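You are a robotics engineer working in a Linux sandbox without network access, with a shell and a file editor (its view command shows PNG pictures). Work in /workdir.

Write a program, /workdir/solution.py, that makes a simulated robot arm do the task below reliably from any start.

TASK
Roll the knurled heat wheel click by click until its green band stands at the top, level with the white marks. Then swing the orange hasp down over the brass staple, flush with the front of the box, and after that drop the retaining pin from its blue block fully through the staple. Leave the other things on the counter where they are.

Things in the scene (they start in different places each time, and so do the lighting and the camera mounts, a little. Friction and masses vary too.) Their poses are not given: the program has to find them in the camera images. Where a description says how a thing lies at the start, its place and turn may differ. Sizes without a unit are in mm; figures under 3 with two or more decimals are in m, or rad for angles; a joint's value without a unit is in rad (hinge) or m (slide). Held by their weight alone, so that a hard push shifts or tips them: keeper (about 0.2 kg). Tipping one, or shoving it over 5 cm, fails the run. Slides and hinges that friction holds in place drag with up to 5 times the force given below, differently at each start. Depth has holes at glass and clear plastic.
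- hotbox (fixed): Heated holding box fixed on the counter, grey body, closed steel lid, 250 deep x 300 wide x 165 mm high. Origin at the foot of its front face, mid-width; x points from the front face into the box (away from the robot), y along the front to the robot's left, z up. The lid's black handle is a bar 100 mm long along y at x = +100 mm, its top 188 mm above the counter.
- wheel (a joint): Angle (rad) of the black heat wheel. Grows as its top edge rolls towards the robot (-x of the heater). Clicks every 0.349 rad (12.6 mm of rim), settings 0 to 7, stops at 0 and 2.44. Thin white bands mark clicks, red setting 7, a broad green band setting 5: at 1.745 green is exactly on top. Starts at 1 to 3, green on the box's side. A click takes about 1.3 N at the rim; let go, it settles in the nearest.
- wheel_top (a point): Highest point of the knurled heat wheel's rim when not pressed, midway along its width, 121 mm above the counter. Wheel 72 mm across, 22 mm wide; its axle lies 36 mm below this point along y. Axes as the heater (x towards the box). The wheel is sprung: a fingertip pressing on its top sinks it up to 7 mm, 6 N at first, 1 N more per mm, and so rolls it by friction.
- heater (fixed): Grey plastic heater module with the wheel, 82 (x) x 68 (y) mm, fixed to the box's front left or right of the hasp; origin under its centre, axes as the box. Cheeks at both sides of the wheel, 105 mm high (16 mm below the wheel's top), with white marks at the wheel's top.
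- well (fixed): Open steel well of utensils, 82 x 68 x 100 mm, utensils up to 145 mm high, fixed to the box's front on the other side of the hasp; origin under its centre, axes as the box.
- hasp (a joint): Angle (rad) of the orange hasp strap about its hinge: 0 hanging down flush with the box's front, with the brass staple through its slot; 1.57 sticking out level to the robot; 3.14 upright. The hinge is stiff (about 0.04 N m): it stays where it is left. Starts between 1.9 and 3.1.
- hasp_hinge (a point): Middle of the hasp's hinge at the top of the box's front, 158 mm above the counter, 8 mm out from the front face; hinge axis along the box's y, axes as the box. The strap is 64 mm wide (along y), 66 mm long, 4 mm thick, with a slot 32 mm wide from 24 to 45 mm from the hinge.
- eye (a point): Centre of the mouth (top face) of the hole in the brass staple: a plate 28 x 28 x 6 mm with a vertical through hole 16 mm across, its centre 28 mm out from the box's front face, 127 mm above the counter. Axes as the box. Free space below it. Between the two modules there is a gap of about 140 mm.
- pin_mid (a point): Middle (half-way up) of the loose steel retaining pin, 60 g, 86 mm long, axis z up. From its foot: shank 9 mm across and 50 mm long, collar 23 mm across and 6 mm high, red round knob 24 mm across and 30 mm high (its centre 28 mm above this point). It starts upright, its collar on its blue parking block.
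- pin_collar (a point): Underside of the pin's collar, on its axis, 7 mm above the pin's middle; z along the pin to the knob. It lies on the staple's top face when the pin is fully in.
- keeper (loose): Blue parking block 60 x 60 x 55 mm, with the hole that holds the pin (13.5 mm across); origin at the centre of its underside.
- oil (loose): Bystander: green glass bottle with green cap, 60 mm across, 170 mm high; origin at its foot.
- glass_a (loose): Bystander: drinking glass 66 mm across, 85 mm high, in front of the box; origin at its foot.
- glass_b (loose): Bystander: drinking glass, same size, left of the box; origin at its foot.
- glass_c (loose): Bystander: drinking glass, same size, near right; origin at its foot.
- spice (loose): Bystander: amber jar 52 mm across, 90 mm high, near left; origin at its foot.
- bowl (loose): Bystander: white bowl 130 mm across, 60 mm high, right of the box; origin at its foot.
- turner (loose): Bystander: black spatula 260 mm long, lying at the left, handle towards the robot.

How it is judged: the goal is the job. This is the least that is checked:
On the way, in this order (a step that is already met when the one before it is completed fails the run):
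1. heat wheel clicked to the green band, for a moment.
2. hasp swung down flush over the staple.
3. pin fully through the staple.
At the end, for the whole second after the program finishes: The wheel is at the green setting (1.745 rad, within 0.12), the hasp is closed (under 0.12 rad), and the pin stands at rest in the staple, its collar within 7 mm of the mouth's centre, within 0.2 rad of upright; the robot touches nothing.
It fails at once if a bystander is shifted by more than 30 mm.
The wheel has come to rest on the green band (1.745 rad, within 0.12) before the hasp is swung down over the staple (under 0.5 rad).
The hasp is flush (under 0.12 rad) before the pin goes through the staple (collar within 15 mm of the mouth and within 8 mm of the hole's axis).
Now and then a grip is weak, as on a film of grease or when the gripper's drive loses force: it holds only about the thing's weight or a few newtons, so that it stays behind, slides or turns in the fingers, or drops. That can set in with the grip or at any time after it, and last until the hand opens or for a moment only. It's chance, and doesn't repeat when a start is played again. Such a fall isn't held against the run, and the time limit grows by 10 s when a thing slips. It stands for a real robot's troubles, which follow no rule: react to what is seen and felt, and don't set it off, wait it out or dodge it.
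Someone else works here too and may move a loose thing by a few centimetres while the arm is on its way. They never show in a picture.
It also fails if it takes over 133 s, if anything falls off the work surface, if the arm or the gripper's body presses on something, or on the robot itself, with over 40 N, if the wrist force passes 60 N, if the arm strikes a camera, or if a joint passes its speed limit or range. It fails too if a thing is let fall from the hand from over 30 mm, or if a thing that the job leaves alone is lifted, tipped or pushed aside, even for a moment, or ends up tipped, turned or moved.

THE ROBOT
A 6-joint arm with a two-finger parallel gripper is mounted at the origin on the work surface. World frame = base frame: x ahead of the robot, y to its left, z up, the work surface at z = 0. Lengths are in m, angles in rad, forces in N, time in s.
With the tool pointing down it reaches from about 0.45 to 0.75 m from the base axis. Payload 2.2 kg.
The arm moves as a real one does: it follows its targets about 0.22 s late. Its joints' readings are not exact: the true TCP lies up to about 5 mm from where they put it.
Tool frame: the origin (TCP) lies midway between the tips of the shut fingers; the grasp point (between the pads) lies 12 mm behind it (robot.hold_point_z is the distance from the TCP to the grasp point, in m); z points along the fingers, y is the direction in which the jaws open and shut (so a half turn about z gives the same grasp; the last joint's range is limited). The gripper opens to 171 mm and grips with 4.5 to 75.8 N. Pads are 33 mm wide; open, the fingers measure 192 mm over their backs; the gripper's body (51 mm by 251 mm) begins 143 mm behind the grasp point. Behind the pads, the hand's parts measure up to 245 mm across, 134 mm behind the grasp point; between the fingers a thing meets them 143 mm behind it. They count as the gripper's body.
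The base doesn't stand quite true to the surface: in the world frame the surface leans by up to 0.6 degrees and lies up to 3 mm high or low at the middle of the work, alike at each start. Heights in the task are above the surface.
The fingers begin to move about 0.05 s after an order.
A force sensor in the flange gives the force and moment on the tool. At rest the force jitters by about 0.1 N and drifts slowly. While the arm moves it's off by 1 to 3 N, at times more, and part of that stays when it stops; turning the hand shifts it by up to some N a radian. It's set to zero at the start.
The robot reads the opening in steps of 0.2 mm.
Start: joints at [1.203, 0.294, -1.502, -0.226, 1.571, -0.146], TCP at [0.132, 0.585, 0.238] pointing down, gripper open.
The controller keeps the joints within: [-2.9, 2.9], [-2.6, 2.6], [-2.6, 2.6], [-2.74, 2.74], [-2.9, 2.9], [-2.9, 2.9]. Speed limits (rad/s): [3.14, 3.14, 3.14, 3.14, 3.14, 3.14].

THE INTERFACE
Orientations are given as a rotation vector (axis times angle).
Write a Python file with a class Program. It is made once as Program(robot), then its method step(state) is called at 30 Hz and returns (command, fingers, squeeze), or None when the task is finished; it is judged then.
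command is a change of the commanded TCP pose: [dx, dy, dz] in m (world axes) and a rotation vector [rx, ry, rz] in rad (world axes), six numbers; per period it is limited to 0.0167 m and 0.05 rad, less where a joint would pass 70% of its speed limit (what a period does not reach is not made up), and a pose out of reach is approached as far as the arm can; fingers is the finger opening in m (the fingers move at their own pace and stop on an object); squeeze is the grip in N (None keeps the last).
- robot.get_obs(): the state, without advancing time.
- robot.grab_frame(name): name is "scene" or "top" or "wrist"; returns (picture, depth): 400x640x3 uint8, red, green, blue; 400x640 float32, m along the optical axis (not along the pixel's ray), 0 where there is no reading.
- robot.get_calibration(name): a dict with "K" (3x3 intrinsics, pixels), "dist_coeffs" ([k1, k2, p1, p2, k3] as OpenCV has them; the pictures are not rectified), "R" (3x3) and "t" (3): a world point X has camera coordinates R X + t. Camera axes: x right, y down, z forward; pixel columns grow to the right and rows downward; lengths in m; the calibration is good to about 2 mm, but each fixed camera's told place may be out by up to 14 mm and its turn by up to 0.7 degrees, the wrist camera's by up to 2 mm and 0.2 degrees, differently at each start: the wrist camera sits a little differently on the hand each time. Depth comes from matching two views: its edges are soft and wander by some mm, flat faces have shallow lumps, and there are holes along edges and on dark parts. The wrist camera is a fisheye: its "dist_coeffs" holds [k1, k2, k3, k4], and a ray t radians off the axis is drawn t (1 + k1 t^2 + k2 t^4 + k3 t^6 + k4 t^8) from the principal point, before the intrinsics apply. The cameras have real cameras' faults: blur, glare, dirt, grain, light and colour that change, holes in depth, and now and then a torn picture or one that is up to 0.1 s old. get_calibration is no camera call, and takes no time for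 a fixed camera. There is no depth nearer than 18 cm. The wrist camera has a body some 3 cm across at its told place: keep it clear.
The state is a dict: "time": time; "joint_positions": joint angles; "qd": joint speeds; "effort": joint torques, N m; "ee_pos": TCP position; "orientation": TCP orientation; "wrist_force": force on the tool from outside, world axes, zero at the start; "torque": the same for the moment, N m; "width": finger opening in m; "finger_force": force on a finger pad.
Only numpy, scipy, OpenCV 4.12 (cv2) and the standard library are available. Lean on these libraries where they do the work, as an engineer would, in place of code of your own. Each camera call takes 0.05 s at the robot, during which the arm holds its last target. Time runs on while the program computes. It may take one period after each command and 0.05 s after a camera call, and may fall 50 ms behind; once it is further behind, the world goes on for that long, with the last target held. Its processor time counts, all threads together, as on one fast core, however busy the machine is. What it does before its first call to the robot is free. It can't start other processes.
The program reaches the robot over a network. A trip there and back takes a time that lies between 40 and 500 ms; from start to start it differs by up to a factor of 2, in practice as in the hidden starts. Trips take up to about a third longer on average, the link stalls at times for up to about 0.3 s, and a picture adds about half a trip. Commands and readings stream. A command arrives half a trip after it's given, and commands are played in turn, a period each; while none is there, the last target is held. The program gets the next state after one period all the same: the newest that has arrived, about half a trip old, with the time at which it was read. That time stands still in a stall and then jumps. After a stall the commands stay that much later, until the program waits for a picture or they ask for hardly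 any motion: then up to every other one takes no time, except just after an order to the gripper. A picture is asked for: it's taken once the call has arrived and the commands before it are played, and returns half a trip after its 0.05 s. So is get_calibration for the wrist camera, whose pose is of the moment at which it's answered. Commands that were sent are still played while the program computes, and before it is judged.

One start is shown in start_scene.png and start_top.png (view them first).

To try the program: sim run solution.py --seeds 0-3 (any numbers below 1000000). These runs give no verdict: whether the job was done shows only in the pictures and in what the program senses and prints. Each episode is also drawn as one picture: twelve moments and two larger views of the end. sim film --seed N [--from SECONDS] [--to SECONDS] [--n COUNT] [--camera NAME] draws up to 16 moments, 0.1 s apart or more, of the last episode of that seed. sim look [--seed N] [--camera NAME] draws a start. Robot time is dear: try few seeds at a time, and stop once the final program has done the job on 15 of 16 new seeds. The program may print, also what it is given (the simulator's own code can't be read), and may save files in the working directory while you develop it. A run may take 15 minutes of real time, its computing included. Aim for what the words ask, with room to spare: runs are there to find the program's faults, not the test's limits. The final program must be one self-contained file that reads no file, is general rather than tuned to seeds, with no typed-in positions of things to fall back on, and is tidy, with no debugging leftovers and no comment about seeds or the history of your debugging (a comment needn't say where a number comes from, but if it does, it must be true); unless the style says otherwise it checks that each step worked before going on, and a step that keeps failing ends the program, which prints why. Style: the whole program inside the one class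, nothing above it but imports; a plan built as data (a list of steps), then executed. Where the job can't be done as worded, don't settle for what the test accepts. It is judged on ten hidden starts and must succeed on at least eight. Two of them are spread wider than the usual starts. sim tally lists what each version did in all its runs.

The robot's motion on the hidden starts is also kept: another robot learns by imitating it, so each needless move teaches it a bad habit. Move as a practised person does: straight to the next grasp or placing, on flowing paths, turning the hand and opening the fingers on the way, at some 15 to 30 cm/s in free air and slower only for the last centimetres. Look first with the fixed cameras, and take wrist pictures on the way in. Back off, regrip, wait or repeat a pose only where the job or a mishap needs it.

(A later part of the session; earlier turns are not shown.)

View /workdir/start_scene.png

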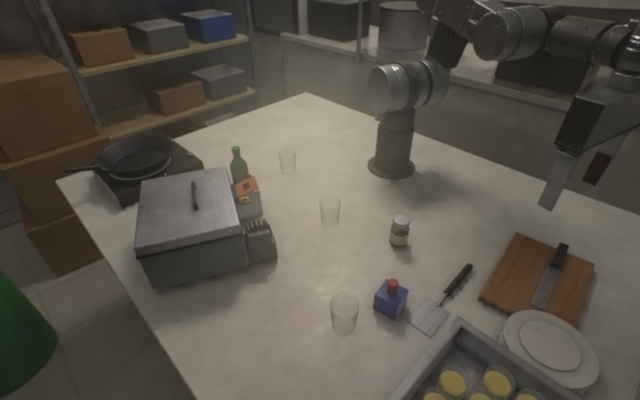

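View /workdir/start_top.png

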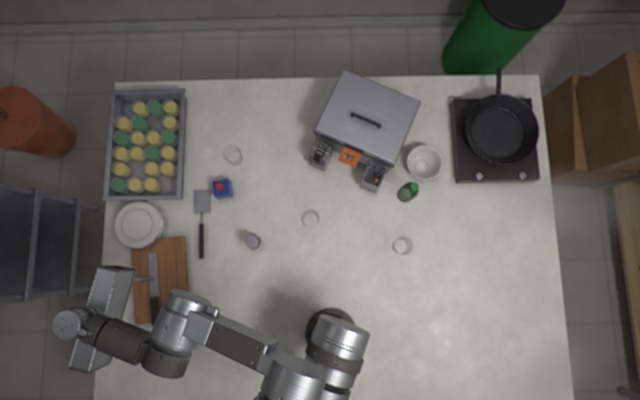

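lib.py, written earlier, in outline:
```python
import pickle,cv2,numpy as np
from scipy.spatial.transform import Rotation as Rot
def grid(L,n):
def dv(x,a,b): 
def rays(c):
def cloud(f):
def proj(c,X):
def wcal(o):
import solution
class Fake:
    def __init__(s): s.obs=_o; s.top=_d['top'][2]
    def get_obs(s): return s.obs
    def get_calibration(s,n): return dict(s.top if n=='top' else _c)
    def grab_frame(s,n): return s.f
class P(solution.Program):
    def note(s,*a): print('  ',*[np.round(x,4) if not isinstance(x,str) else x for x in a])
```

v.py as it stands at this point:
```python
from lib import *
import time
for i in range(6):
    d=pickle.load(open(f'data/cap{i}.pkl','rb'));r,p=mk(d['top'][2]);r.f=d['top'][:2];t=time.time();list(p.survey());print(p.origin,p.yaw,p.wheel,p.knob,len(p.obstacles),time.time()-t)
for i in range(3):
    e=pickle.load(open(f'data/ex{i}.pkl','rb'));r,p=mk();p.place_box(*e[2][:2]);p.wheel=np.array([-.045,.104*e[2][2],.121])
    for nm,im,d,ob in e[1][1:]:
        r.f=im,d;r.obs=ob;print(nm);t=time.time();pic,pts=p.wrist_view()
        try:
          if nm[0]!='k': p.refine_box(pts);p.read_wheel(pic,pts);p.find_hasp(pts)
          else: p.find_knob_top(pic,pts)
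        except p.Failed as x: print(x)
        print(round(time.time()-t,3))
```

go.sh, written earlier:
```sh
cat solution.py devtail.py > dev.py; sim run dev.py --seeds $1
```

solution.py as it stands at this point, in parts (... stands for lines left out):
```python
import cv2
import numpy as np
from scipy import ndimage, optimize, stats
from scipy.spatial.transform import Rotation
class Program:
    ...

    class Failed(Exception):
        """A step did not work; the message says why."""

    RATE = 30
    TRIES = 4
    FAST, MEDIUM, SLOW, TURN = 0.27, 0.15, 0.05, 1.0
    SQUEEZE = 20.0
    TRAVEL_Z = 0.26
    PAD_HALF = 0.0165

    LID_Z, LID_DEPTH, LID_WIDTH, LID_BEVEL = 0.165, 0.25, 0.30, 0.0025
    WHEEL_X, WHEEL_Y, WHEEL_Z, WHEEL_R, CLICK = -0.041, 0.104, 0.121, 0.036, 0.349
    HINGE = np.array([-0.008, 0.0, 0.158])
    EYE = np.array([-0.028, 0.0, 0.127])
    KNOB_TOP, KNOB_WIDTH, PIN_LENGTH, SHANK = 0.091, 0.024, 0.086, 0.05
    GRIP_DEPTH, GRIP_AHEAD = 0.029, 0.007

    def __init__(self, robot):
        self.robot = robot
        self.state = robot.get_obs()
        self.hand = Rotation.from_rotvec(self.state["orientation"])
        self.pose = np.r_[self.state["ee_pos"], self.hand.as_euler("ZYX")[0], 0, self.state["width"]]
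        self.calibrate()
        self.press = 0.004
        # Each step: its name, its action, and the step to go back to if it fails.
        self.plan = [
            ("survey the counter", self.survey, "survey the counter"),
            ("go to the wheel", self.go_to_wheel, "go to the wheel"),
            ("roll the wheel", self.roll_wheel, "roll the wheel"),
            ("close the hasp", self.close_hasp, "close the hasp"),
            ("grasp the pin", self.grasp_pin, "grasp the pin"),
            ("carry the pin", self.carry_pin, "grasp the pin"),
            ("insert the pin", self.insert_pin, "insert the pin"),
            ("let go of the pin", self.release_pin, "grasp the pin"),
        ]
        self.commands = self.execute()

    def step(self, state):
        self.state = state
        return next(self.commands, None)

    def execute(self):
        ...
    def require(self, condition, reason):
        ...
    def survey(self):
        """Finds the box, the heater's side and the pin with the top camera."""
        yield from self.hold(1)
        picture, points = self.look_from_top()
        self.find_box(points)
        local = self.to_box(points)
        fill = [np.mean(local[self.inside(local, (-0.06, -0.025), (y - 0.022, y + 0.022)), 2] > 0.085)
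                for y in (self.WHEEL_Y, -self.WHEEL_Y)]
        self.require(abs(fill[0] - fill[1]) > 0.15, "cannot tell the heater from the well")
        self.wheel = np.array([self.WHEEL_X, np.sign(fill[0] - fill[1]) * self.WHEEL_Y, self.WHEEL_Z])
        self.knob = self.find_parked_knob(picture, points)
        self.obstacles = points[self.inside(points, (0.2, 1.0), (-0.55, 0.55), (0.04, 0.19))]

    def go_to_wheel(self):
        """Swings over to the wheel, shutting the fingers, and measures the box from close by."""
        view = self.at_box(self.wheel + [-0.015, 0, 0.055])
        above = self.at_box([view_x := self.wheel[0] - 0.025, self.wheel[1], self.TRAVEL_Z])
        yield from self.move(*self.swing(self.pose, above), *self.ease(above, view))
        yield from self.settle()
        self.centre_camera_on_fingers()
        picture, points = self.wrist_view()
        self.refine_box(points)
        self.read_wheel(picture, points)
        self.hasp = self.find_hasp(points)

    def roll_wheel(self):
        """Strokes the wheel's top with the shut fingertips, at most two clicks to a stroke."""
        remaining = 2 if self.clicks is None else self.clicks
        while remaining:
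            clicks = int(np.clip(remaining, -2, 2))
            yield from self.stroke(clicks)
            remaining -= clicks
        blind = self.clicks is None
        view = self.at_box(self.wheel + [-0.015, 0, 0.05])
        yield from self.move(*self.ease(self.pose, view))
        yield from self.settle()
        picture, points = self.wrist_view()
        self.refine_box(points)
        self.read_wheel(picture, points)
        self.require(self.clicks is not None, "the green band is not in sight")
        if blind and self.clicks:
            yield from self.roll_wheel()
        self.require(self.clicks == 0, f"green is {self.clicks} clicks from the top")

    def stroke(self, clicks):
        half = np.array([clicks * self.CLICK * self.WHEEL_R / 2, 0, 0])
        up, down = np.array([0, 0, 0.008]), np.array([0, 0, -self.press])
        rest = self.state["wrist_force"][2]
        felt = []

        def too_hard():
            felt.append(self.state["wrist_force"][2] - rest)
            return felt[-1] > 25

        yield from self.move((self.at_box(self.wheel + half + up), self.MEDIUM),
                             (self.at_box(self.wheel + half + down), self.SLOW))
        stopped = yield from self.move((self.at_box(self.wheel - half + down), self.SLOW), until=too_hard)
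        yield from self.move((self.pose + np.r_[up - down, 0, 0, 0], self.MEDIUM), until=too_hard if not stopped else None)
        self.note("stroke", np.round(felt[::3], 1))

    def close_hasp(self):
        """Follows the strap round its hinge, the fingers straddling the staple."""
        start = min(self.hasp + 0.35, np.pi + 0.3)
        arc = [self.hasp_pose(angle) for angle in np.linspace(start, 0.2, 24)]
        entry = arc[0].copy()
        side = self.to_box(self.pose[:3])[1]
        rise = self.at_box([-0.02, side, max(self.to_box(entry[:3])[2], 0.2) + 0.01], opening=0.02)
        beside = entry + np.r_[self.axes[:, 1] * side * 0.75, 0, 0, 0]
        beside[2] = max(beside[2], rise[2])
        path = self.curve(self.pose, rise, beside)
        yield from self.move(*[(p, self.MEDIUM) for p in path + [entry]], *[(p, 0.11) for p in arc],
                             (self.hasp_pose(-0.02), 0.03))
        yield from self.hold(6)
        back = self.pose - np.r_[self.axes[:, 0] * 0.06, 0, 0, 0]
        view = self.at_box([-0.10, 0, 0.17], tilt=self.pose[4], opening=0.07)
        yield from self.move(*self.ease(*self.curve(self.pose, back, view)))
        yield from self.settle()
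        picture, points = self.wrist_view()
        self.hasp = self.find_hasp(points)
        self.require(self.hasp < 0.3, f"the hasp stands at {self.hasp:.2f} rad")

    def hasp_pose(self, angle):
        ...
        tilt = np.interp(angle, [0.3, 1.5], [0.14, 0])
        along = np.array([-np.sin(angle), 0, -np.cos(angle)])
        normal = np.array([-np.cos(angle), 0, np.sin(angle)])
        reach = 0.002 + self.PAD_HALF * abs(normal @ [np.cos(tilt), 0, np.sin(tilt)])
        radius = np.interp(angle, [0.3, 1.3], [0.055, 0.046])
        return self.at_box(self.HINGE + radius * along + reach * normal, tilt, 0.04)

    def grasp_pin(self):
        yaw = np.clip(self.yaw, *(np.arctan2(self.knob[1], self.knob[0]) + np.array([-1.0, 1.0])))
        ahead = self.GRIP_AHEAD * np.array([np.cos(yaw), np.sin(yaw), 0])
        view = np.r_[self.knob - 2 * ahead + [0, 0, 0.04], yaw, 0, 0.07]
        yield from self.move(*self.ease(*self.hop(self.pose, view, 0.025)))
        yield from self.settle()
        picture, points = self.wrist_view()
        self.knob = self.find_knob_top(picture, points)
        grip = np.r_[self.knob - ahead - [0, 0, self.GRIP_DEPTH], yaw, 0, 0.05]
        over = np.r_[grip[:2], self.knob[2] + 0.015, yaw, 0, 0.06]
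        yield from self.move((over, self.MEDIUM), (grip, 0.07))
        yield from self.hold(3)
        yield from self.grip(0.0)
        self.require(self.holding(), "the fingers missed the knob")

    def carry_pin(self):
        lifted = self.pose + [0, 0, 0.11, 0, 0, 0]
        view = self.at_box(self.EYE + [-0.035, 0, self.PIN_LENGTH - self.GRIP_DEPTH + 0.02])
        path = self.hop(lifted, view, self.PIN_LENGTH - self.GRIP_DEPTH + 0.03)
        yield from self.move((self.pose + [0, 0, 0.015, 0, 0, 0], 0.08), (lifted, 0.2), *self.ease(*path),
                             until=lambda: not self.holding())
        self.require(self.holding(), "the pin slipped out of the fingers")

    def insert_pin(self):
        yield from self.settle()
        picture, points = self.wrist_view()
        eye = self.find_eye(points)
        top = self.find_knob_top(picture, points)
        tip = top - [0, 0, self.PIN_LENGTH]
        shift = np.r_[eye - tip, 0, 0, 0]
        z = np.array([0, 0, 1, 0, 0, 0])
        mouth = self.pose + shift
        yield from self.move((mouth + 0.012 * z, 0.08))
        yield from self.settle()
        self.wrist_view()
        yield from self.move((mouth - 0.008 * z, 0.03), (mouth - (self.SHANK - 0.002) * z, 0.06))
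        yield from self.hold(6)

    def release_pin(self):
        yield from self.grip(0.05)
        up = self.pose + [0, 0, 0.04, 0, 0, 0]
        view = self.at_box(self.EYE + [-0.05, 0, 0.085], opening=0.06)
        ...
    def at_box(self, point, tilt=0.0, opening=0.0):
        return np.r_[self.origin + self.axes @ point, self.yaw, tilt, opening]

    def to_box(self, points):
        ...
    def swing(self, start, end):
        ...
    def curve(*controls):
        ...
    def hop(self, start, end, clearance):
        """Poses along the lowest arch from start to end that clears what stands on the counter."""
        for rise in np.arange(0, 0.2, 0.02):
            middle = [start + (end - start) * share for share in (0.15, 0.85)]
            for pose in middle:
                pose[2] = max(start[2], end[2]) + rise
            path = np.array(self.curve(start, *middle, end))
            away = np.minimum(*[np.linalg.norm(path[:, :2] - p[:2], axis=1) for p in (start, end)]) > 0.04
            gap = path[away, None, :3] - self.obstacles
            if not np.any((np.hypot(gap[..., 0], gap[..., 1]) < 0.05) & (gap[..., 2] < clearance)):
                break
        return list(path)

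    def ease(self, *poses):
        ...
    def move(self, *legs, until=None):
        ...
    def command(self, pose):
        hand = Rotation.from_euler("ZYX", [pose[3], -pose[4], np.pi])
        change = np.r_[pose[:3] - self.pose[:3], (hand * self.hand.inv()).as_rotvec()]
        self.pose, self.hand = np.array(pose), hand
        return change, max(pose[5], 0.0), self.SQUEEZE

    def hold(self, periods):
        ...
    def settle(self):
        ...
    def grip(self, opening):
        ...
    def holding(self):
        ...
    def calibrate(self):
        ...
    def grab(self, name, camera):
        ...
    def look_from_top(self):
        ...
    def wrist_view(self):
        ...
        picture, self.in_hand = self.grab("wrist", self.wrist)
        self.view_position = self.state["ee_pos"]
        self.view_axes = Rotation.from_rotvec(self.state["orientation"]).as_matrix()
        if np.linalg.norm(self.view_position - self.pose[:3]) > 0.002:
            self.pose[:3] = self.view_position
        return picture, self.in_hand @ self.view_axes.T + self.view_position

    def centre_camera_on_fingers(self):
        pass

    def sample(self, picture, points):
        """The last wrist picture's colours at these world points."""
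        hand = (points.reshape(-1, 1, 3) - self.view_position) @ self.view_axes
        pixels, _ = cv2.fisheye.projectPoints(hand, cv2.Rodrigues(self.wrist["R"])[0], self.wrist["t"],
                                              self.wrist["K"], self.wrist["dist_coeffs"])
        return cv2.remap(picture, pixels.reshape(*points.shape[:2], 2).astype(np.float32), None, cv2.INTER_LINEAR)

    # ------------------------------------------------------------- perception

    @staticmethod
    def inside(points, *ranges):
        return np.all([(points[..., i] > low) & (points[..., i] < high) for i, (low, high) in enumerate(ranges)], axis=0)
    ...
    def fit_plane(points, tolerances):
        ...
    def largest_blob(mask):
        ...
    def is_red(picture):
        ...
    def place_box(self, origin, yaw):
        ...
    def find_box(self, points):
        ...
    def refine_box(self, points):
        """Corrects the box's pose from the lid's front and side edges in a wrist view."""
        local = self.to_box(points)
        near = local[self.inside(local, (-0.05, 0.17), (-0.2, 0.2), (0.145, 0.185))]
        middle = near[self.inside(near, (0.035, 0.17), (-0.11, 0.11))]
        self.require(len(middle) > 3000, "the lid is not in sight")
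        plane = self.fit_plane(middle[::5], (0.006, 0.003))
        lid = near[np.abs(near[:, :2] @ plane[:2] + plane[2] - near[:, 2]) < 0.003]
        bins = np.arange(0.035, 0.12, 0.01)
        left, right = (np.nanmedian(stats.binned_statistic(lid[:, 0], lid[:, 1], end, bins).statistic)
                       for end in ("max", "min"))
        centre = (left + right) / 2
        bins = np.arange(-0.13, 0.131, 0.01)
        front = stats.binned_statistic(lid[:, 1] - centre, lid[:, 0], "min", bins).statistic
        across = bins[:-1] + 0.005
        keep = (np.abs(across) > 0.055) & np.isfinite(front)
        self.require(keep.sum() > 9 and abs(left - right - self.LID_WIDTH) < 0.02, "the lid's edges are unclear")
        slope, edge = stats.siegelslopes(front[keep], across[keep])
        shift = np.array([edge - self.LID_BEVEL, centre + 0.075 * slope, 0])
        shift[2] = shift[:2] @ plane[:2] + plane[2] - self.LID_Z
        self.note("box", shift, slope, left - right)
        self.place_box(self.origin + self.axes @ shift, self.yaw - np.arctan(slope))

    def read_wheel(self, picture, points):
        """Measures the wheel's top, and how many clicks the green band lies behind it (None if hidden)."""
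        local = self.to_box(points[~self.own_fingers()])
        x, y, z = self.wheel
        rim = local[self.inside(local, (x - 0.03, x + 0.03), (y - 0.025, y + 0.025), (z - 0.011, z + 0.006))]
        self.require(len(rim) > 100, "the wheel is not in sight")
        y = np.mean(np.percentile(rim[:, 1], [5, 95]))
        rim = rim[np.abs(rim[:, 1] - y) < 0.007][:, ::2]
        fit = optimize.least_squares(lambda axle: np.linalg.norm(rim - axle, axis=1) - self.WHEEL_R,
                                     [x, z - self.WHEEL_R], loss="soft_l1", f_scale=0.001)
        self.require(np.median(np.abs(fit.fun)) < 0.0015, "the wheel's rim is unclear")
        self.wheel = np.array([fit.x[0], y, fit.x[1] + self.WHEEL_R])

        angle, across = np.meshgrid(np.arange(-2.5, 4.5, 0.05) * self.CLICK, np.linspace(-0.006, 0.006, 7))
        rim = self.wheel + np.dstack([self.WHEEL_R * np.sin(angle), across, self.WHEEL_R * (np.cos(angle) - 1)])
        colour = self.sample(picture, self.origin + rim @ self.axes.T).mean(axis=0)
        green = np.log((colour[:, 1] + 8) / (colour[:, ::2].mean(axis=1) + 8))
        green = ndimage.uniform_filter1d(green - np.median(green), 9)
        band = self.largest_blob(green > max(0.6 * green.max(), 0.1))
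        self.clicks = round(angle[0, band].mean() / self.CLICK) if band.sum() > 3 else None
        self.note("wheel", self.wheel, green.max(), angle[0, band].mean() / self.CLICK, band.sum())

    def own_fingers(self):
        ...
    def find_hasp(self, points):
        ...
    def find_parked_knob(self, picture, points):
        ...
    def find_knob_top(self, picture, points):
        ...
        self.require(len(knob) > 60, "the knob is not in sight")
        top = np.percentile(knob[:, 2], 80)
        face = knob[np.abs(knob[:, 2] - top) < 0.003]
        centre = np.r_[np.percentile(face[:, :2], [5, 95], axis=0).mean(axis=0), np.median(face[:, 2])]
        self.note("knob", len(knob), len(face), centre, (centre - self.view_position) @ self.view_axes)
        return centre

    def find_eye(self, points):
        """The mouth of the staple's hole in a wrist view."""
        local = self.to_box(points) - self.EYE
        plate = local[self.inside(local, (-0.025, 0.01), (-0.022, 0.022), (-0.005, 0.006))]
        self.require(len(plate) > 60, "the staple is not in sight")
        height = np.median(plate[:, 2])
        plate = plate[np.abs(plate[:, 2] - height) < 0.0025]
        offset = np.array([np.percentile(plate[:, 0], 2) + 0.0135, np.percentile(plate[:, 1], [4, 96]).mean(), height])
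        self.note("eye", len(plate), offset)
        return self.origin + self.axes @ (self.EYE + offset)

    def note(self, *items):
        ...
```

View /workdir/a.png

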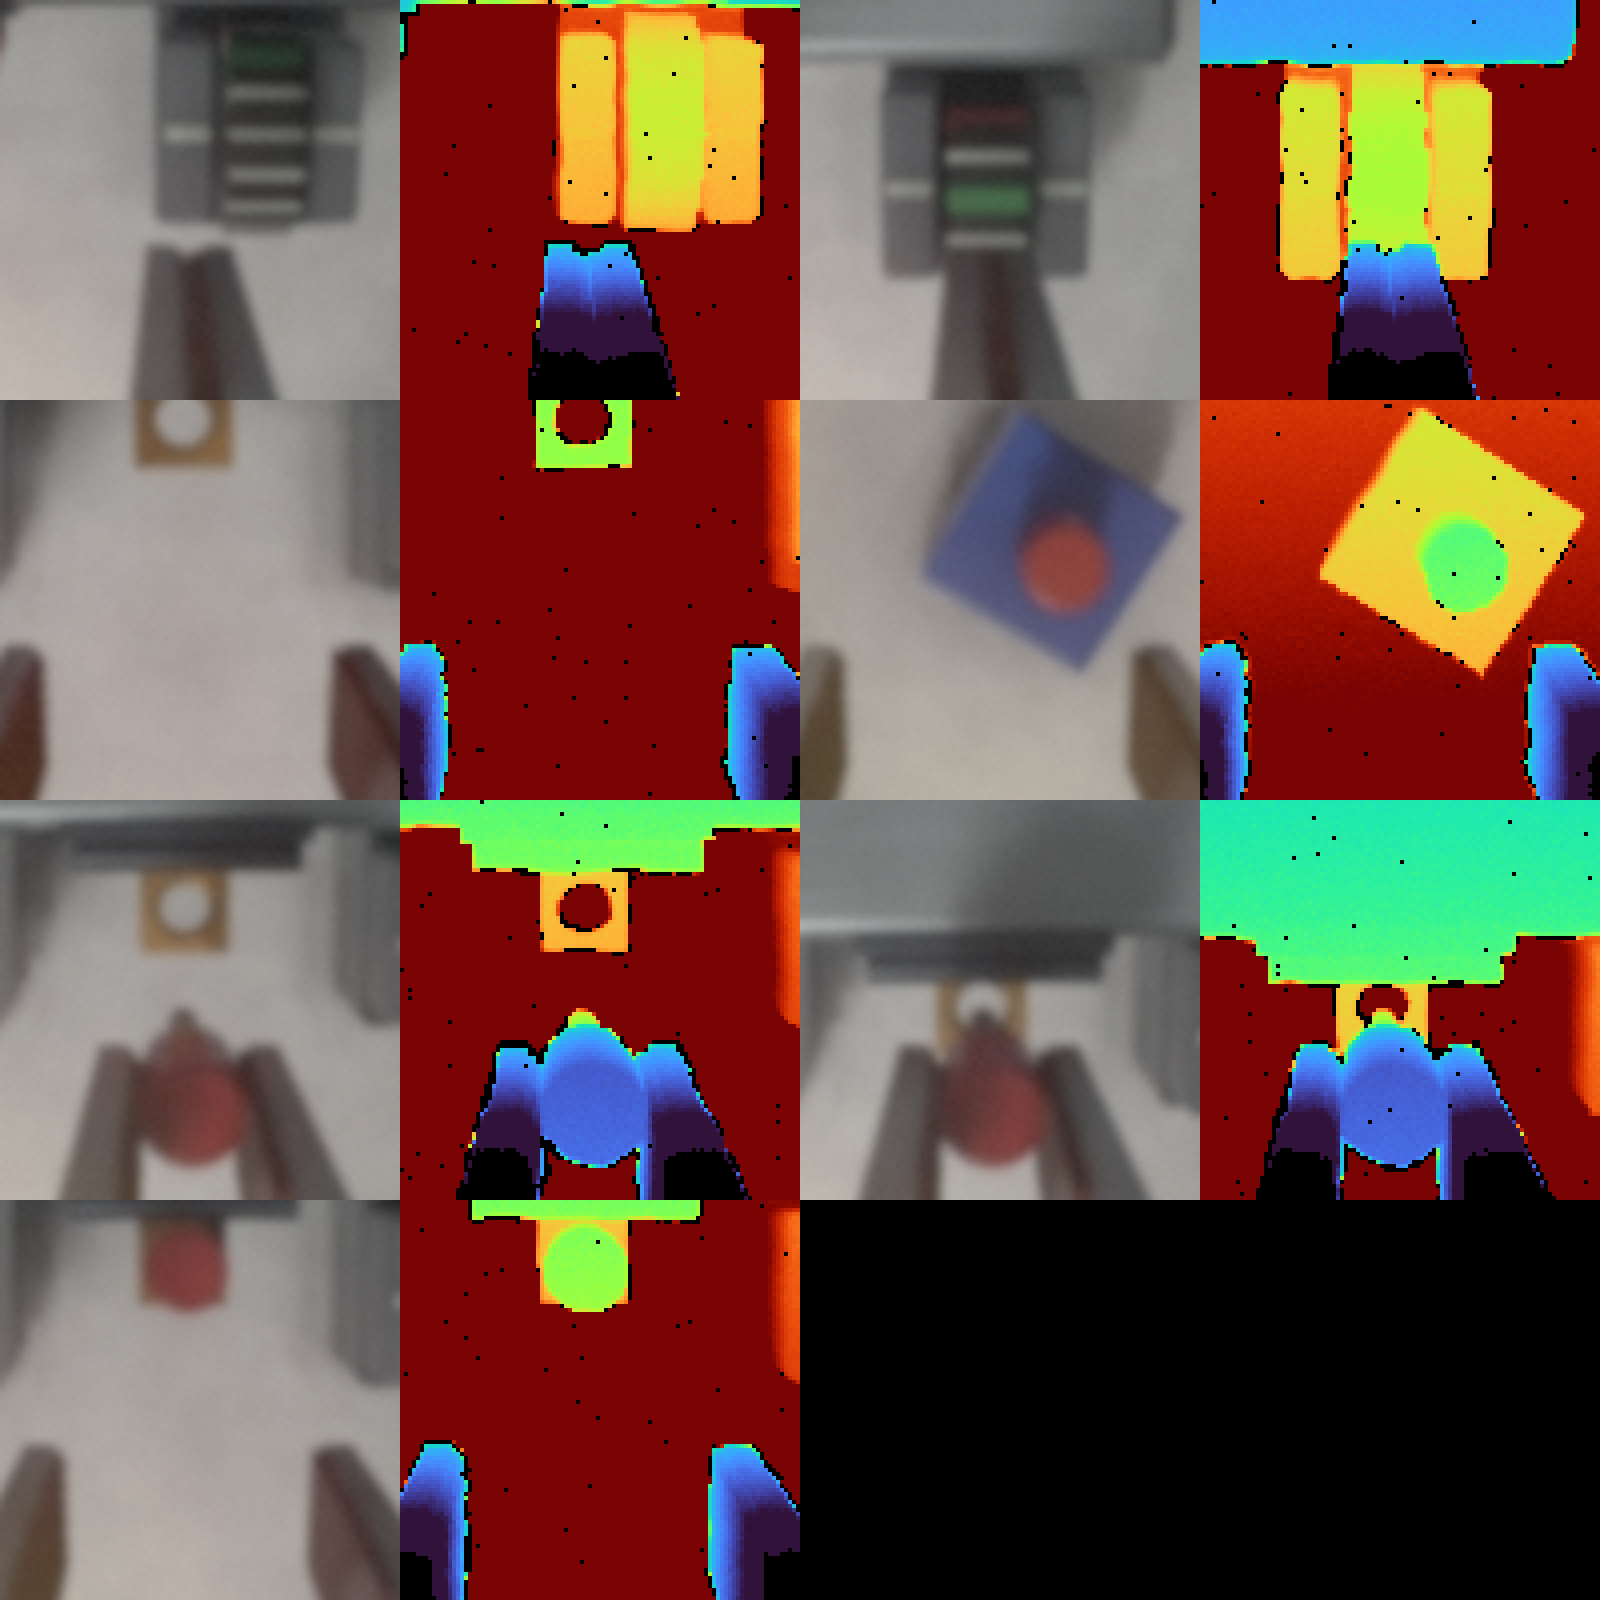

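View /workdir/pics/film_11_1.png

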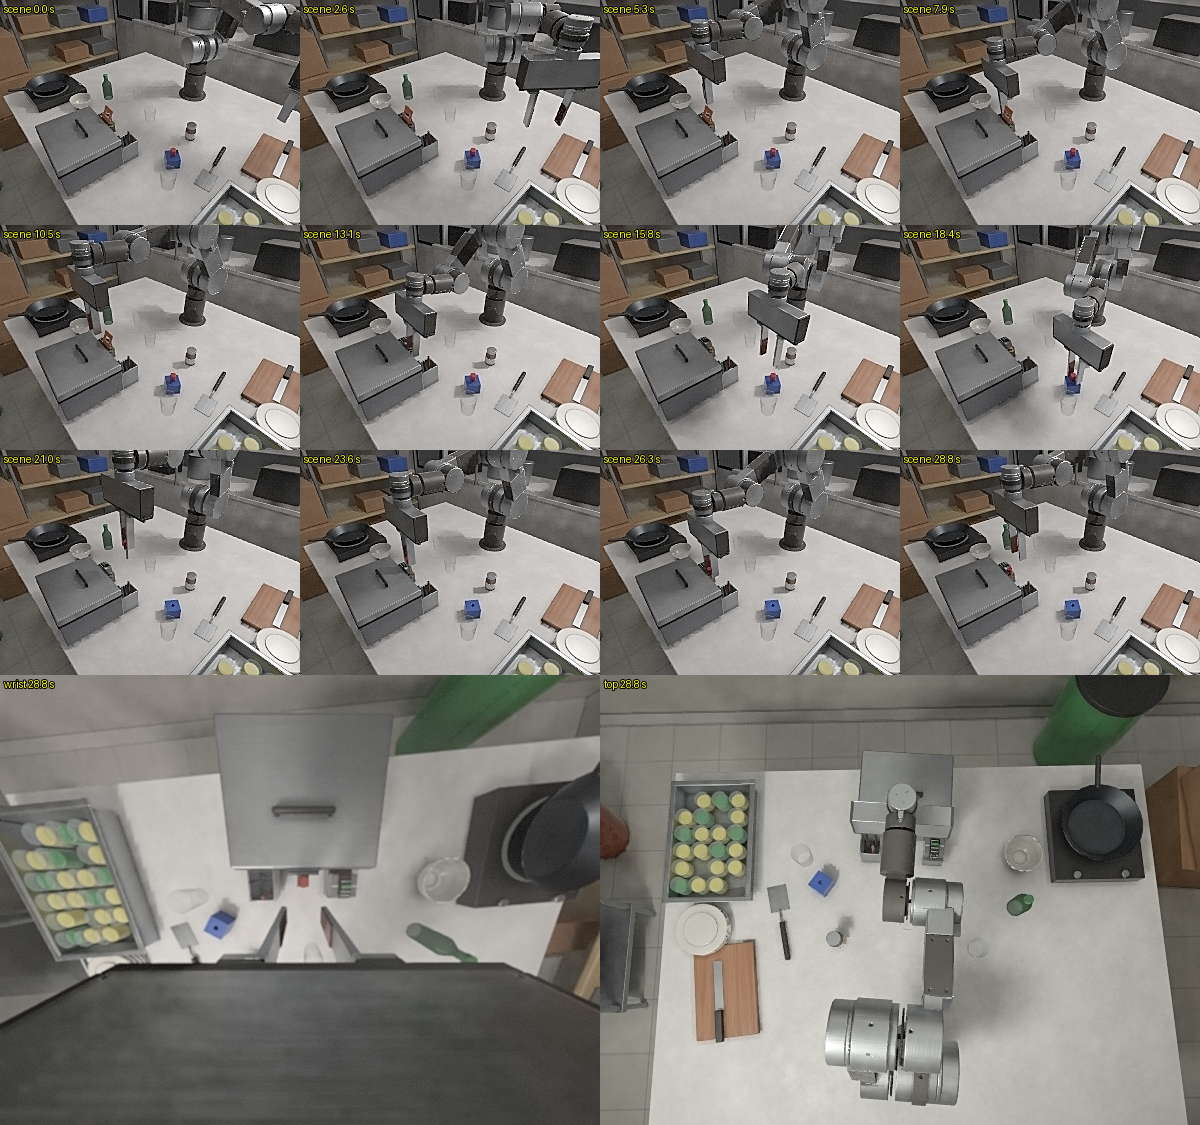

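```bash
cd /workdir; cat >> lib.py <<'E'
import glob
def load(tag):
    e=pickle.load(open(glob.glob(f'runs/{tag}_*')[0],'rb'));r,p=mk(e['cal']['top']);return e,r,p
def view(e,r,p,k):
    f=e['fr'][k];r.f=f['im'],f['d'];r.obs=f['obs'];v=f['vars'];p.pose=f['pose'].copy()
    if 'origin' in v: p.place_box(v['origin'],float(v['yaw']));p.wheel=v['wheel']
    return p.wrist_view()
E
cat > v.py <<'E'
from lib import *
e,r,p=load(0);M=[]
for k in (2,3,5,6):
    pic,pts=view(e,r,p,k);print(k);p.refine_box(pts)
    try: p.find_eye(pts);p.find_hasp(pts)
    except Exception as x:print(x)
    B=p.to_box(pts);m=(abs(B[...,1])<.028)&(B[...,2]>.06);img=np.zeros((600,480,3),'uint8')+60
    for x in range(-80,40,10): cv2.line(img,((x+80)*4,0),((x+80)*4,600),(90,90,90) if x else (0,255,0))
    for q,col in zip(B[m],pic[m]): cv2.circle(img,(int((q[0]+.08)*4000),int((.235-q[2])*4000)),1,[int(v*1.6) for v in col[::-1]],-1)
    M.append(img)
cv2.imwrite('b.png',grid(M,4))
f=e['fr'][3];cv2.imwrite('c.png',cv2.resize(f['im'][100:200,260:400,::-1],None,fx=7,fy=7,interpolation=cv2.INTER_CUBIC))
E
python3 v.py
```

View /workdir/b.png

View /workdir/c.png

```text
2
   box [ 0.0002 -0.0006  0.0017] 0.0063 0.293
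the staple is not in sight
3
   box [-0.0005  0.001   0.0003] -0.0056 0.2927
   eye 224 [ 0.0025 -0.0001 -0.0001]
   hasp 69 [0.0194 0.0312 0.04  ]
5
   box [ 0.0011  0.0004 -0.0013] -0.0057 0.2922
   eye 177 [ 0.0025 -0.     -0.0003]
the hasp is not in sight
6
   box [0.0025 0.0007 0.0007] -0.0051 0.2926
   eye 99 [ 0.0038 -0.0001 -0.    ]
the hasp is not in sight
```

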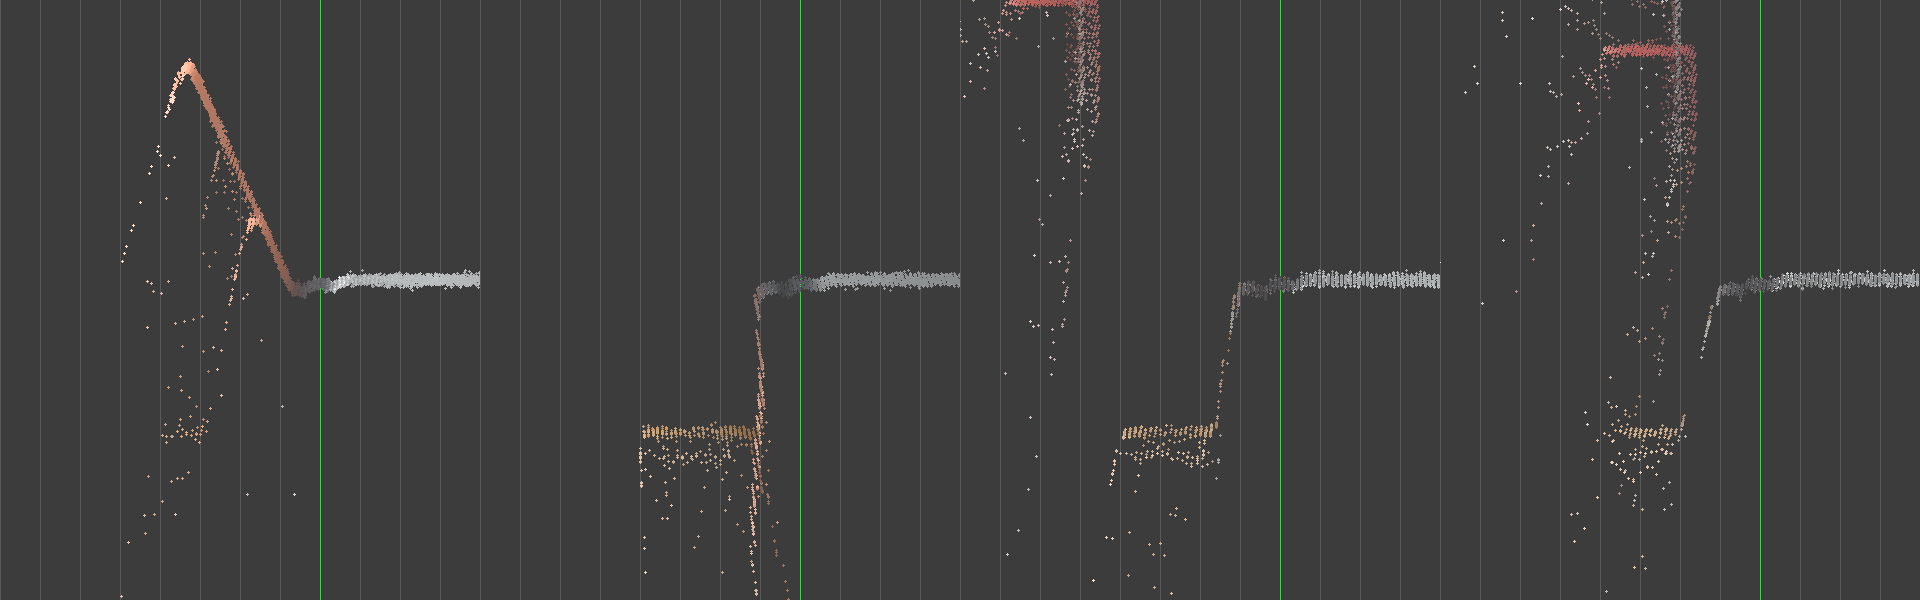

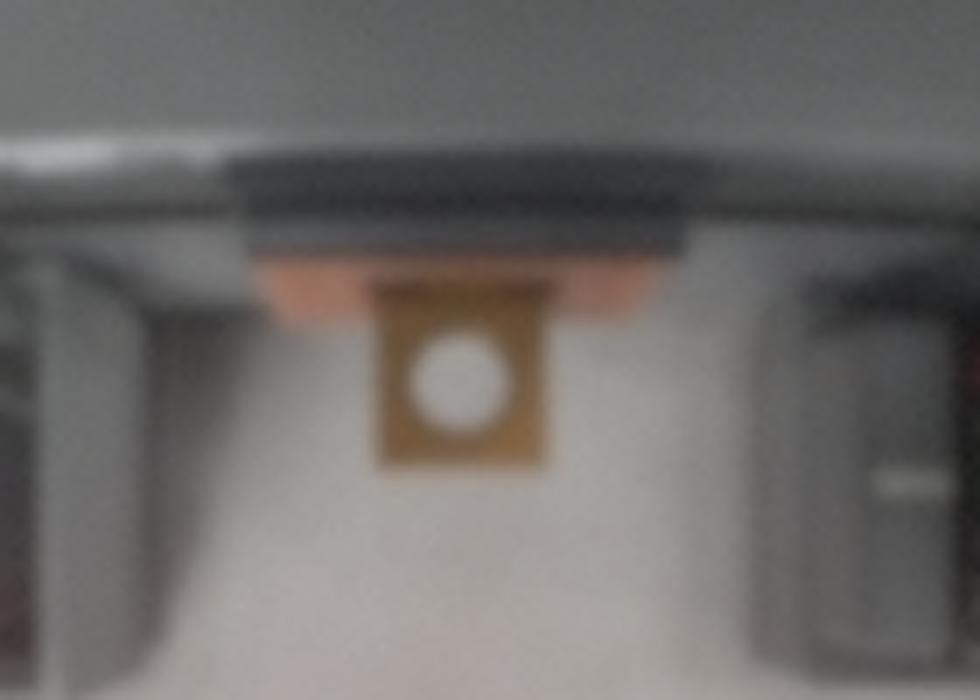

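```bash
cd /workdir; cat > ed.py <<'E'
import re
def sub(s,a,b):
    assert s.count(a)==1,(s.count(a),a); return s.replace(a,b)
def fn(s,name,new):
    m=re.search(r'(    @staticmethod\n)?    def %s\(.*?\n(?=\n    (def |@|# -)|\Z)'%name,s,re.S); assert m,name
    return s[:m.start()]+new.strip('\n')+'\n'+s[m.end():] if new else s[:m.start()]+s[m.end()+1:]
E
cat > e1.py <<'E'
from ed import *
s=open('solution.py').read()
s=sub(s,"LID_Z, LID_DEPTH, LID_WIDTH, LID_BEVEL = 0.165, 0.25, 0.30, 0.0025","LID_Z, LID_DEPTH, LID_WIDTH = 0.165, 0.25, 0.30")
s=sub(s,"edge - self.LID_BEVEL","edge")
s=sub(s,"CLICK = -0.041","CLICK = -0.044")
s=sub(s,"SQUEEZE = 20.0","SQUEEZE = 14.0")
s=sub(s,"        self.press = 0.004\n","        self.rest_force, self.hardest = self.state[\"wrist_force\"], 0.0\n        self.press = 0.0045\n")
s=sub(s,"        self.state = state\n        return next","        self.state = state\n        self.hardest = max(self.hardest, np.linalg.norm(self.felt()))\n        return next")
s=sub(s,"""        self.knob = self.find_parked_knob(picture, points)
        self.obstacles = points[self.inside(points, (0.2, 1.0), (-0.55, 0.55), (0.04, 0.19))]
""","""        self.knob = self.to_box(self.find_parked_knob(picture, points))
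        self.obstacles = local[self.inside(points, (0.2, 1.0), (-0.55, 0.55), (0.04, 0.19))][::3]
""")
s=sub(s,"view_x := ","")
s=sub(s,"""        self.centre_camera_on_fingers()
        picture, points = self.wrist_view()
""","""        picture, points = self.wrist_view(centre=True)
""")
s=sub(s,"""        yield from self.settle()
        picture, points = self.wrist_view()
        self.refine_box(points)
        self.read_wheel(picture, points)
        self.require(self.clicks is not None""","""        yield from self.settle()
        self.note("pressed", self.hardest)
        if not 6 < self.hardest < 16:
            self.press += 0.002 if self.hardest < 6 else -0.002
        picture, points = self.wrist_view()
        self.refine_box(points)
        self.read_wheel(picture, points)
        self.require(self.clicks is not None""")
s=fn(s,'stroke','''
    def stroke(self, clicks):
        """Presses on the wheel, rolls it by this many clicks (backwards if negative) and lifts off."""
        half = np.array([clicks * self.CLICK * self.WHEEL_R / 2, 0, 0])
        up, down = self.wheel + [0, 0, 0.008], self.wheel - [0, 0, self.press]
        yield from self.move((self.at_box(up + half), self.MEDIUM), (self.at_box(down + half), self.SLOW))
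        yield from self.move((self.at_box(down - half), self.SLOW), until=lambda: self.felt()[2] > 25)
        yield from self.move((self.raised(self.pose, up[2] - down[2]), self.MEDIUM))
''')
s=sub(s,"(self.hasp_pose(-0.02), 0.03))","(self.hasp_pose(-0.07), 0.035), until=lambda: np.linalg.norm(self.felt()) > 25)")
s=sub(s,"""        picture, points = self.wrist_view()
        self.hasp = self.find_hasp(points)
        self.require(self.hasp < 0.3,""","""        self.note("pushed", self.hardest)
        picture, points = self.wrist_view()
        self.refine_box(points)
        self.hasp = self.find_hasp(points)
        self.require(self.hasp < 0.08,""")
s=sub(s,"back = self.pose - np.r_[self.axes[:, 0] * 0.06, 0, 0, 0]\n        view = self.at_box([-0.10,","back = self.pose - np.r_[self.axes[:, 0] * 0.06, 0, 0, 0]\n        view = self.at_box([-0.11,")
s=fn(s,'grasp_pin','''
    def grasp_pin(self):
        knob = self.from_box(self.knob)
        yaw = np.clip(self.yaw, *(np.arctan2(knob[1], knob[0]) + np.array([-1.0, 1.0])))
        ahead = self.GRIP_AHEAD * np.array([np.cos(yaw), np.sin(yaw), 0])
        view = np.r_[knob - 2 * ahead + [0, 0, 0.04], yaw, 0, 0.07]
        yield from self.move(*self.ease(*self.hop(self.pose, view, 0.02)))
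        yield from self.settle()
        picture, points = self.wrist_view()
        knob = self.find_knob_top(picture, points)
        self.knob = self.to_box(knob)
        grip = np.r_[knob - ahead - [0, 0, self.GRIP_DEPTH], yaw, 0, 0.05]
        over = np.r_[grip[:2], knob[2] + 0.02, yaw, 0, 0.06]
        yield from self.move((over, self.MEDIUM), (grip, 0.08))
        yield from self.hold(3)
        yield from self.grip(0.0)
        self.require(self.holding(), "the fingers missed the knob")
''')
s=fn(s,'carry_pin','''
    def carry_pin(self):
        hang = self.PIN_LENGTH - self.GRIP_DEPTH
        lifted = self.raised(self.pose, 0.1)
        view = self.at_box(self.EYE + [-0.035, 0, hang + 0.025])
        yield from self.move((self.raised(self.pose, 0.015), 0.08), (lifted, 0.2),
                             *self.ease(*self.hop(lifted, view, hang + 0.025)), until=lambda: not self.holding())
        if not self.holding():
            yield from self.hold(30)
            self.wrist_view()
            self.look_from_top()
        self.require(self.holding(), "the pin slipped out of the fingers")
''')
s=fn(s,'insert_pin','''
    def insert_pin(self):
        yield from self.settle()
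        picture, points = self.wrist_view()
        eye = self.find_eye(points)
        tip, lean = self.find_held_pin(picture, points)
        mouth = np.r_[eye, self.yaw, np.clip(-lean, -0.15, 0.5) * (abs(lean) > 0.05), 0]
        mouth[:3] -= self.orientation(mouth).apply(tip)
        yield from self.move((self.raised(mouth, 0.012), 0.1))
        blocked = yield from self.move((self.raised(mouth, -0.008), 0.04), (self.raised(mouth, 0.002 - self.SHANK), 0.06),
                                       until=lambda: self.felt()[2] > 5)
        self.note("inserted", blocked, self.hardest)
        yield from self.hold(4)
''')
s=sub(s,"""        return np.r_[self.origin + self.axes @ point, self.yaw, tilt, opening]
""","""        return np.r_[self.from_box(point), self.yaw, tilt, opening]

    def from_box(self, points):
        return self.origin + points @ self.axes.T

    @staticmethod
    def raised(pose, height):
        return pose + [0, 0, height, 0, 0, 0]

    @staticmethod
    def orientation(pose):
        return Rotation.from_euler("ZYX", [pose[3], -pose[4], np.pi])

    def felt(self):
        \"\"\"The force on the hand, over what the sensor read at the last wrist picture.\"\"\"
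        return self.state["wrist_force"] - self.rest_force
""")
s=sub(s,"hand = Rotation.from_euler(\"ZYX\", [pose[3], -pose[4], np.pi])\n        change","hand = self.orientation(pose)\n        change")
s=sub(s,"gap = path[away, None, :3] - self.obstacles","gap = self.to_box(path[away, None, :3]) - self.obstacles")
s=sub(s,"< 0.05) & (gap","< 0.04) & (gap")
s=sub(s,"np.arange(0, 0.2, 0.02)","np.arange(0, 0.15, 0.015)")
s=fn(s,'wrist_view','''
    def wrist_view(self, centre=False):
        """The wrist camera's picture and world points; also takes up any drift of the target."""
        picture, self.in_hand = self.grab("wrist", self.wrist)
        if centre:
            self.centre_camera_on_fingers()
        self.rest_force, self.hardest = self.state["wrist_force"], 0.0
        self.view_position = self.state["ee_pos"]
        self.view_axes = Rotation.from_rotvec(self.state["orientation"]).as_matrix()
        if np.linalg.norm(self.view_position - self.pose[:3]) > 0.003:
            self.pose[:3] = self.view_position
        return picture, self.in_hand @ self.view_axes.T + self.view_position
''')
s=fn(s,'centre_camera_on_fingers','''
    def centre_camera_on_fingers(self):
        """Takes out the camera's sideways error: the shut fingers lie on the hand's middle."""
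        fingers = self.in_hand[self.inside(self.in_hand, (0.008, 0.025), (-0.02, 0.02), (-0.06, -0.008))]
        if len(fingers) > 200:
            error = np.array([0, np.median(fingers[:, 1]), 0])
            self.note("fingers", np.median(fingers, axis=0))
            self.in_hand -= error
            self.wrist["t"] = self.wrist["t"] + self.wrist["R"] @ error
''')
s=sub(s,"    def find_eye(",'''    def find_held_pin(self, picture, points):
        """The held pin's foot in the hand's frame, and how far it leans towards the camera's side."""
        top = (self.find_knob_top(picture, points) - self.view_position) @ self.view_axes
        camera = -self.wrist["t"] @ self.wrist["R"]
        near = self.inside(self.in_hand - top, (-0.06, 0.09), (-0.009, 0.009), (-0.01, self.PIN_LENGTH + 0.005))
        seen = self.in_hand[self.largest_blob(near)] - camera
        outline = np.sort(seen[:, 0] / seen[:, 2])[-2]
        # The outline's end nearest the camera is the foot or the collar's rim, depending on the lean.
        leans = np.linspace(-0.6, 1.0, 161)
        along, across = np.c_[np.sin(leans), np.cos(leans)], np.c_[np.cos(leans), -np.sin(leans)]
        rims = [(top - camera)[::2] + length * along + radius * across
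                for length, radius in ((self.PIN_LENGTH, 0.003), (self.PIN_LENGTH - self.SHANK, 0.011))]
        lean = np.interp(outline, np.max([rim[:, 0] / rim[:, 1] for rim in rims], axis=0), leans)
        self.note("lean", lean)
        return top + self.PIN_LENGTH * np.array([np.sin(lean), 0, np.cos(lean)]), lean

    def find_eye(''')
s=sub(s,"2) + 0.0135","2) + 0.013")
s=sub(s,"self.origin + rim @ self.axes.T","self.from_box(rim)")
s=sub(s,"self.origin + self.axes @ (self.EYE + offset)","self.from_box(self.EYE + offset)")
s=sub(s,"self.place_box(self.origin + self.axes @ shift,","self.place_box(self.from_box(shift),")
open('solution.py','w').write(s)
E
python3 e1.py; cat > v.py <<'E'
from lib import *
e,r,p=load(0)
for k in (5,6): p.find_held_pin(*view(e,r,p,k))
E
python3 v.py && sh go.sh 2-5
```

```text
   knob 623 524 [0.6432 0.0264 0.238 ] [ 0.0083  0.0006 -0.0295]
   lean 1.0
   knob 608 516 [0.6734 0.0232 0.2276] [ 0.0081  0.0007 -0.0295]
   lean 1.0
seed 2: stopped at 28.72 s: the program stopped with an error, or used up its computing time (28.72 s, 0.93 s of it while the program computed)
  peaks (forces smoothed over 0.04 s; joint_speed as a share of its limit): {'wrist_N': 17.78, 'joint_speed': 0.3}
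  printed:
    /workdir/dev.py:465: RuntimeWarning: Mean of empty slice.
      self.note("wheel", self.wheel, green.max(), angle[0, band].mean() / self.CLICK, band.sum())
    numpy/_core/_methods.py:144: RuntimeWarning: invalid value encountered in scalar divide
      ret = ret.dtype.type(ret / rcount)
    Traceback (most recent call last):
      File "/workdir/dev.py", line 551, in step
        try: c=super().step(st)
               ~~~~~~~~~~~~^^^^
      File "/workdir/dev.py", line 56, in step
        return next(self.commands, None)
      File "/workdir/dev.py", line 65, in execute
        yield from action()
      File "/workdir/dev.py", line 207, in insert_pin
        self.note("inserted", blocked, self.hardest)
        ~~~~~~~~~^^^^^^^^^^^^^^^^^^^^^^^^^^^^^^^^^^^
      File "/workdir/dev.py", line 548, in note
        def note(s,*a): print('%.1f'%s.state['time'],*[np.round(x,4) if not isinstance(x,str) else x for x in a])
                                                       ~~~~~~~~^^^^^
    numpy._core._exceptions._UFuncOutputCastingError: Cannot cast ufunc 'multiply' output from dtype('float64') to dtype('bool') with casting rule 'same_kind'
    5.4 fingers [ 0.0142  0.0017 -0.0394]
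    5.4 box [-0.003  -0.0128  0.0001] -0.0044 0.2932
    5.4 wheel [-0.0444 -0.1041  0.1214] 0.0054 nan 0
    5.4 hasp 273 [2.6913 2.7076 2.7213]
    8.3 pressed 9.3277
    8.8 box [-0.0011  0.0007  0.0025] 0.0147 0.293
    8.8 wheel [-0.0416 -0.1059  0.1213] 0.2582 1.975 14
    11.6 pressed 7.6949
    12.1 box [ 0.0009 -0.0008 -0.0002] -0.0136 0.2936
    12.1 wheel [-0.0446 -0.1039  0.1215] 0.3156 -0.0 15
    16.6 pushed 19.3304
    17.1 box [-0.0001  0.0014  0.0006] -0.0007 0.2932
    17.1 hasp 61 [0.0085 0.017  0.0242]
    20.5 knob 325 300 [ 0.4505 -0.4183  0.0891] [0.0058 0.0052 0.0447]
    26.1 eye 199 [-0.0003  0.0007 -0.0014]
    26.1 knob 210 196 [0.496  0.0416 0.2413] [ 0.0107  0.0013 -0.0294]
    26.1 lean 1.0
    saved 2_32632
seed 3: stopped at 14.48 s: the force at the wrist passed 60 N (14.48 s, 0.56 s of it while the program computed)
  peaks (forces smoothed over 0.04 s; joint_speed as a share of its limit): {'wrist_N': 61.98, 'joint_speed': 0.29}
  printed:
    5.7 fingers [ 0.0156  0.0013 -0.0382]
    5.7 box [0.007 0.01  0.004] 0.027 0.2935
    5.7 wheel [-0.0442  0.1038  0.1214] 0.2595 3.05 19
    5.7 hasp 214 [2.9159 2.9291 2.9405]
    10.0 pressed 7.3493
    10.6 box [ 0.0003 -0.0003  0.0023] -0.0003 0.2939
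    10.6 wheel [-0.0441  0.1042  0.1215] 0.4199 -0.05 17
seed 4: stopped at 24.15 s: the program stopped with an error, or used up its computing time (24.15 s, 0.64 s of it while the program computed)
  peaks (forces smoothed over 0.04 s; joint_speed as a share of its limit): {'wrist_N': 20.42, 'joint_speed': 0.27}
  printed:
    Traceback (most recent call last):
      File "/workdir/dev.py", line 551, in step
        try: c=super().step(st)
               ~~~~~~~~~~~~^^^^
      File "/workdir/dev.py", line 56, in step
        return next(self.commands, None)
      File "/workdir/dev.py", line 65, in execute
        yield from action()
      File "/workdir/dev.py", line 207, in insert_pin
        self.note("inserted", blocked, self.hardest)
        ~~~~~~~~~^^^^^^^^^^^^^^^^^^^^^^^^^^^^^^^^^^^
      File "/workdir/dev.py", line 548, in note
        def note(s,*a): print('%.1f'%s.state['time'],*[np.round(x,4) if not isinstance(x,str) else x for x in a])
                                                       ~~~~~~~~^^^^^
    numpy._core._exceptions._UFuncOutputCastingError: Cannot cast ufunc 'multiply' output from dtype('float64') to dtype('bool') with casting rule 'same_kind'
    5.8 fingers [ 0.0158  0.0012 -0.0388]
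    5.8 box [ 0.0162 -0.006   0.0004] -0.0243 0.293
    5.8 wheel [-0.0436  0.1039  0.1211] 0.3507 1.9 17
    5.8 hasp 161 [2.898  2.9814 2.9884]
    8.7 pressed 9.5277
    9.4 box [-0.0049 -0.0033  0.0027] -0.0523 0.293
    9.4 wheel [-0.0344  0.1089  0.1214] 0.3924 0.05 15
    14.2 pushed 21.2166
    14.8 box [ 0.0024  0.0027 -0.002 ] 0.0575 0.2944
    14.8 hasp 58 [0.0067 0.016  0.0278]
    16.9 knob 331 303 [ 0.5204 -0.1993  0.0895] [ 0.0047 -0.0005  0.0426]
    21.5 eye 197 [ 0.0008 -0.     -0.0003]
    21.5 knob 663 539 [ 0.6171 -0.0265  0.239 ] [ 0.0092  0.0003 -0.0292]
    21.5 lean 1.0
    saved 1_56965
seed 5: stopped at 11.09 s: the force at the wrist passed 60 N (11.09 s, 0.47 s of it while the program computed)
  peaks (forces smoothed over 0.04 s; joint_speed as a share of its limit): {'wrist_N': 61.62, 'joint_speed': 0.3}
  printed:
    4.6 fingers [ 0.0169  0.0021 -0.0389]
    4.6 box [ 0.0141 -0.0019  0.0026] -0.0341 0.2938
    4.6 wheel [-0.0437  0.1046  0.1212] 0.4185 2.0 17
    4.6 hasp 256 [1.9558 1.9841 2.0005]
    7.5 pressed 8.7932
    8.0 box [ 0.0001 -0.0002  0.0021] -0.0012 0.2941
    8.0 wheel [-0.044   0.1045  0.1213] 0.409 -0.025 16
seed 2 drawn, picture: /workdir/pics/film_15_2.png
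seed 3 drawn, picture: /workdir/pics/film_15_3.png
seed 4 drawn, picture: /workdir/pics/film_15_4.png
seed 5 drawn, picture: /workdir/pics/film_15_5.png
4 run
```

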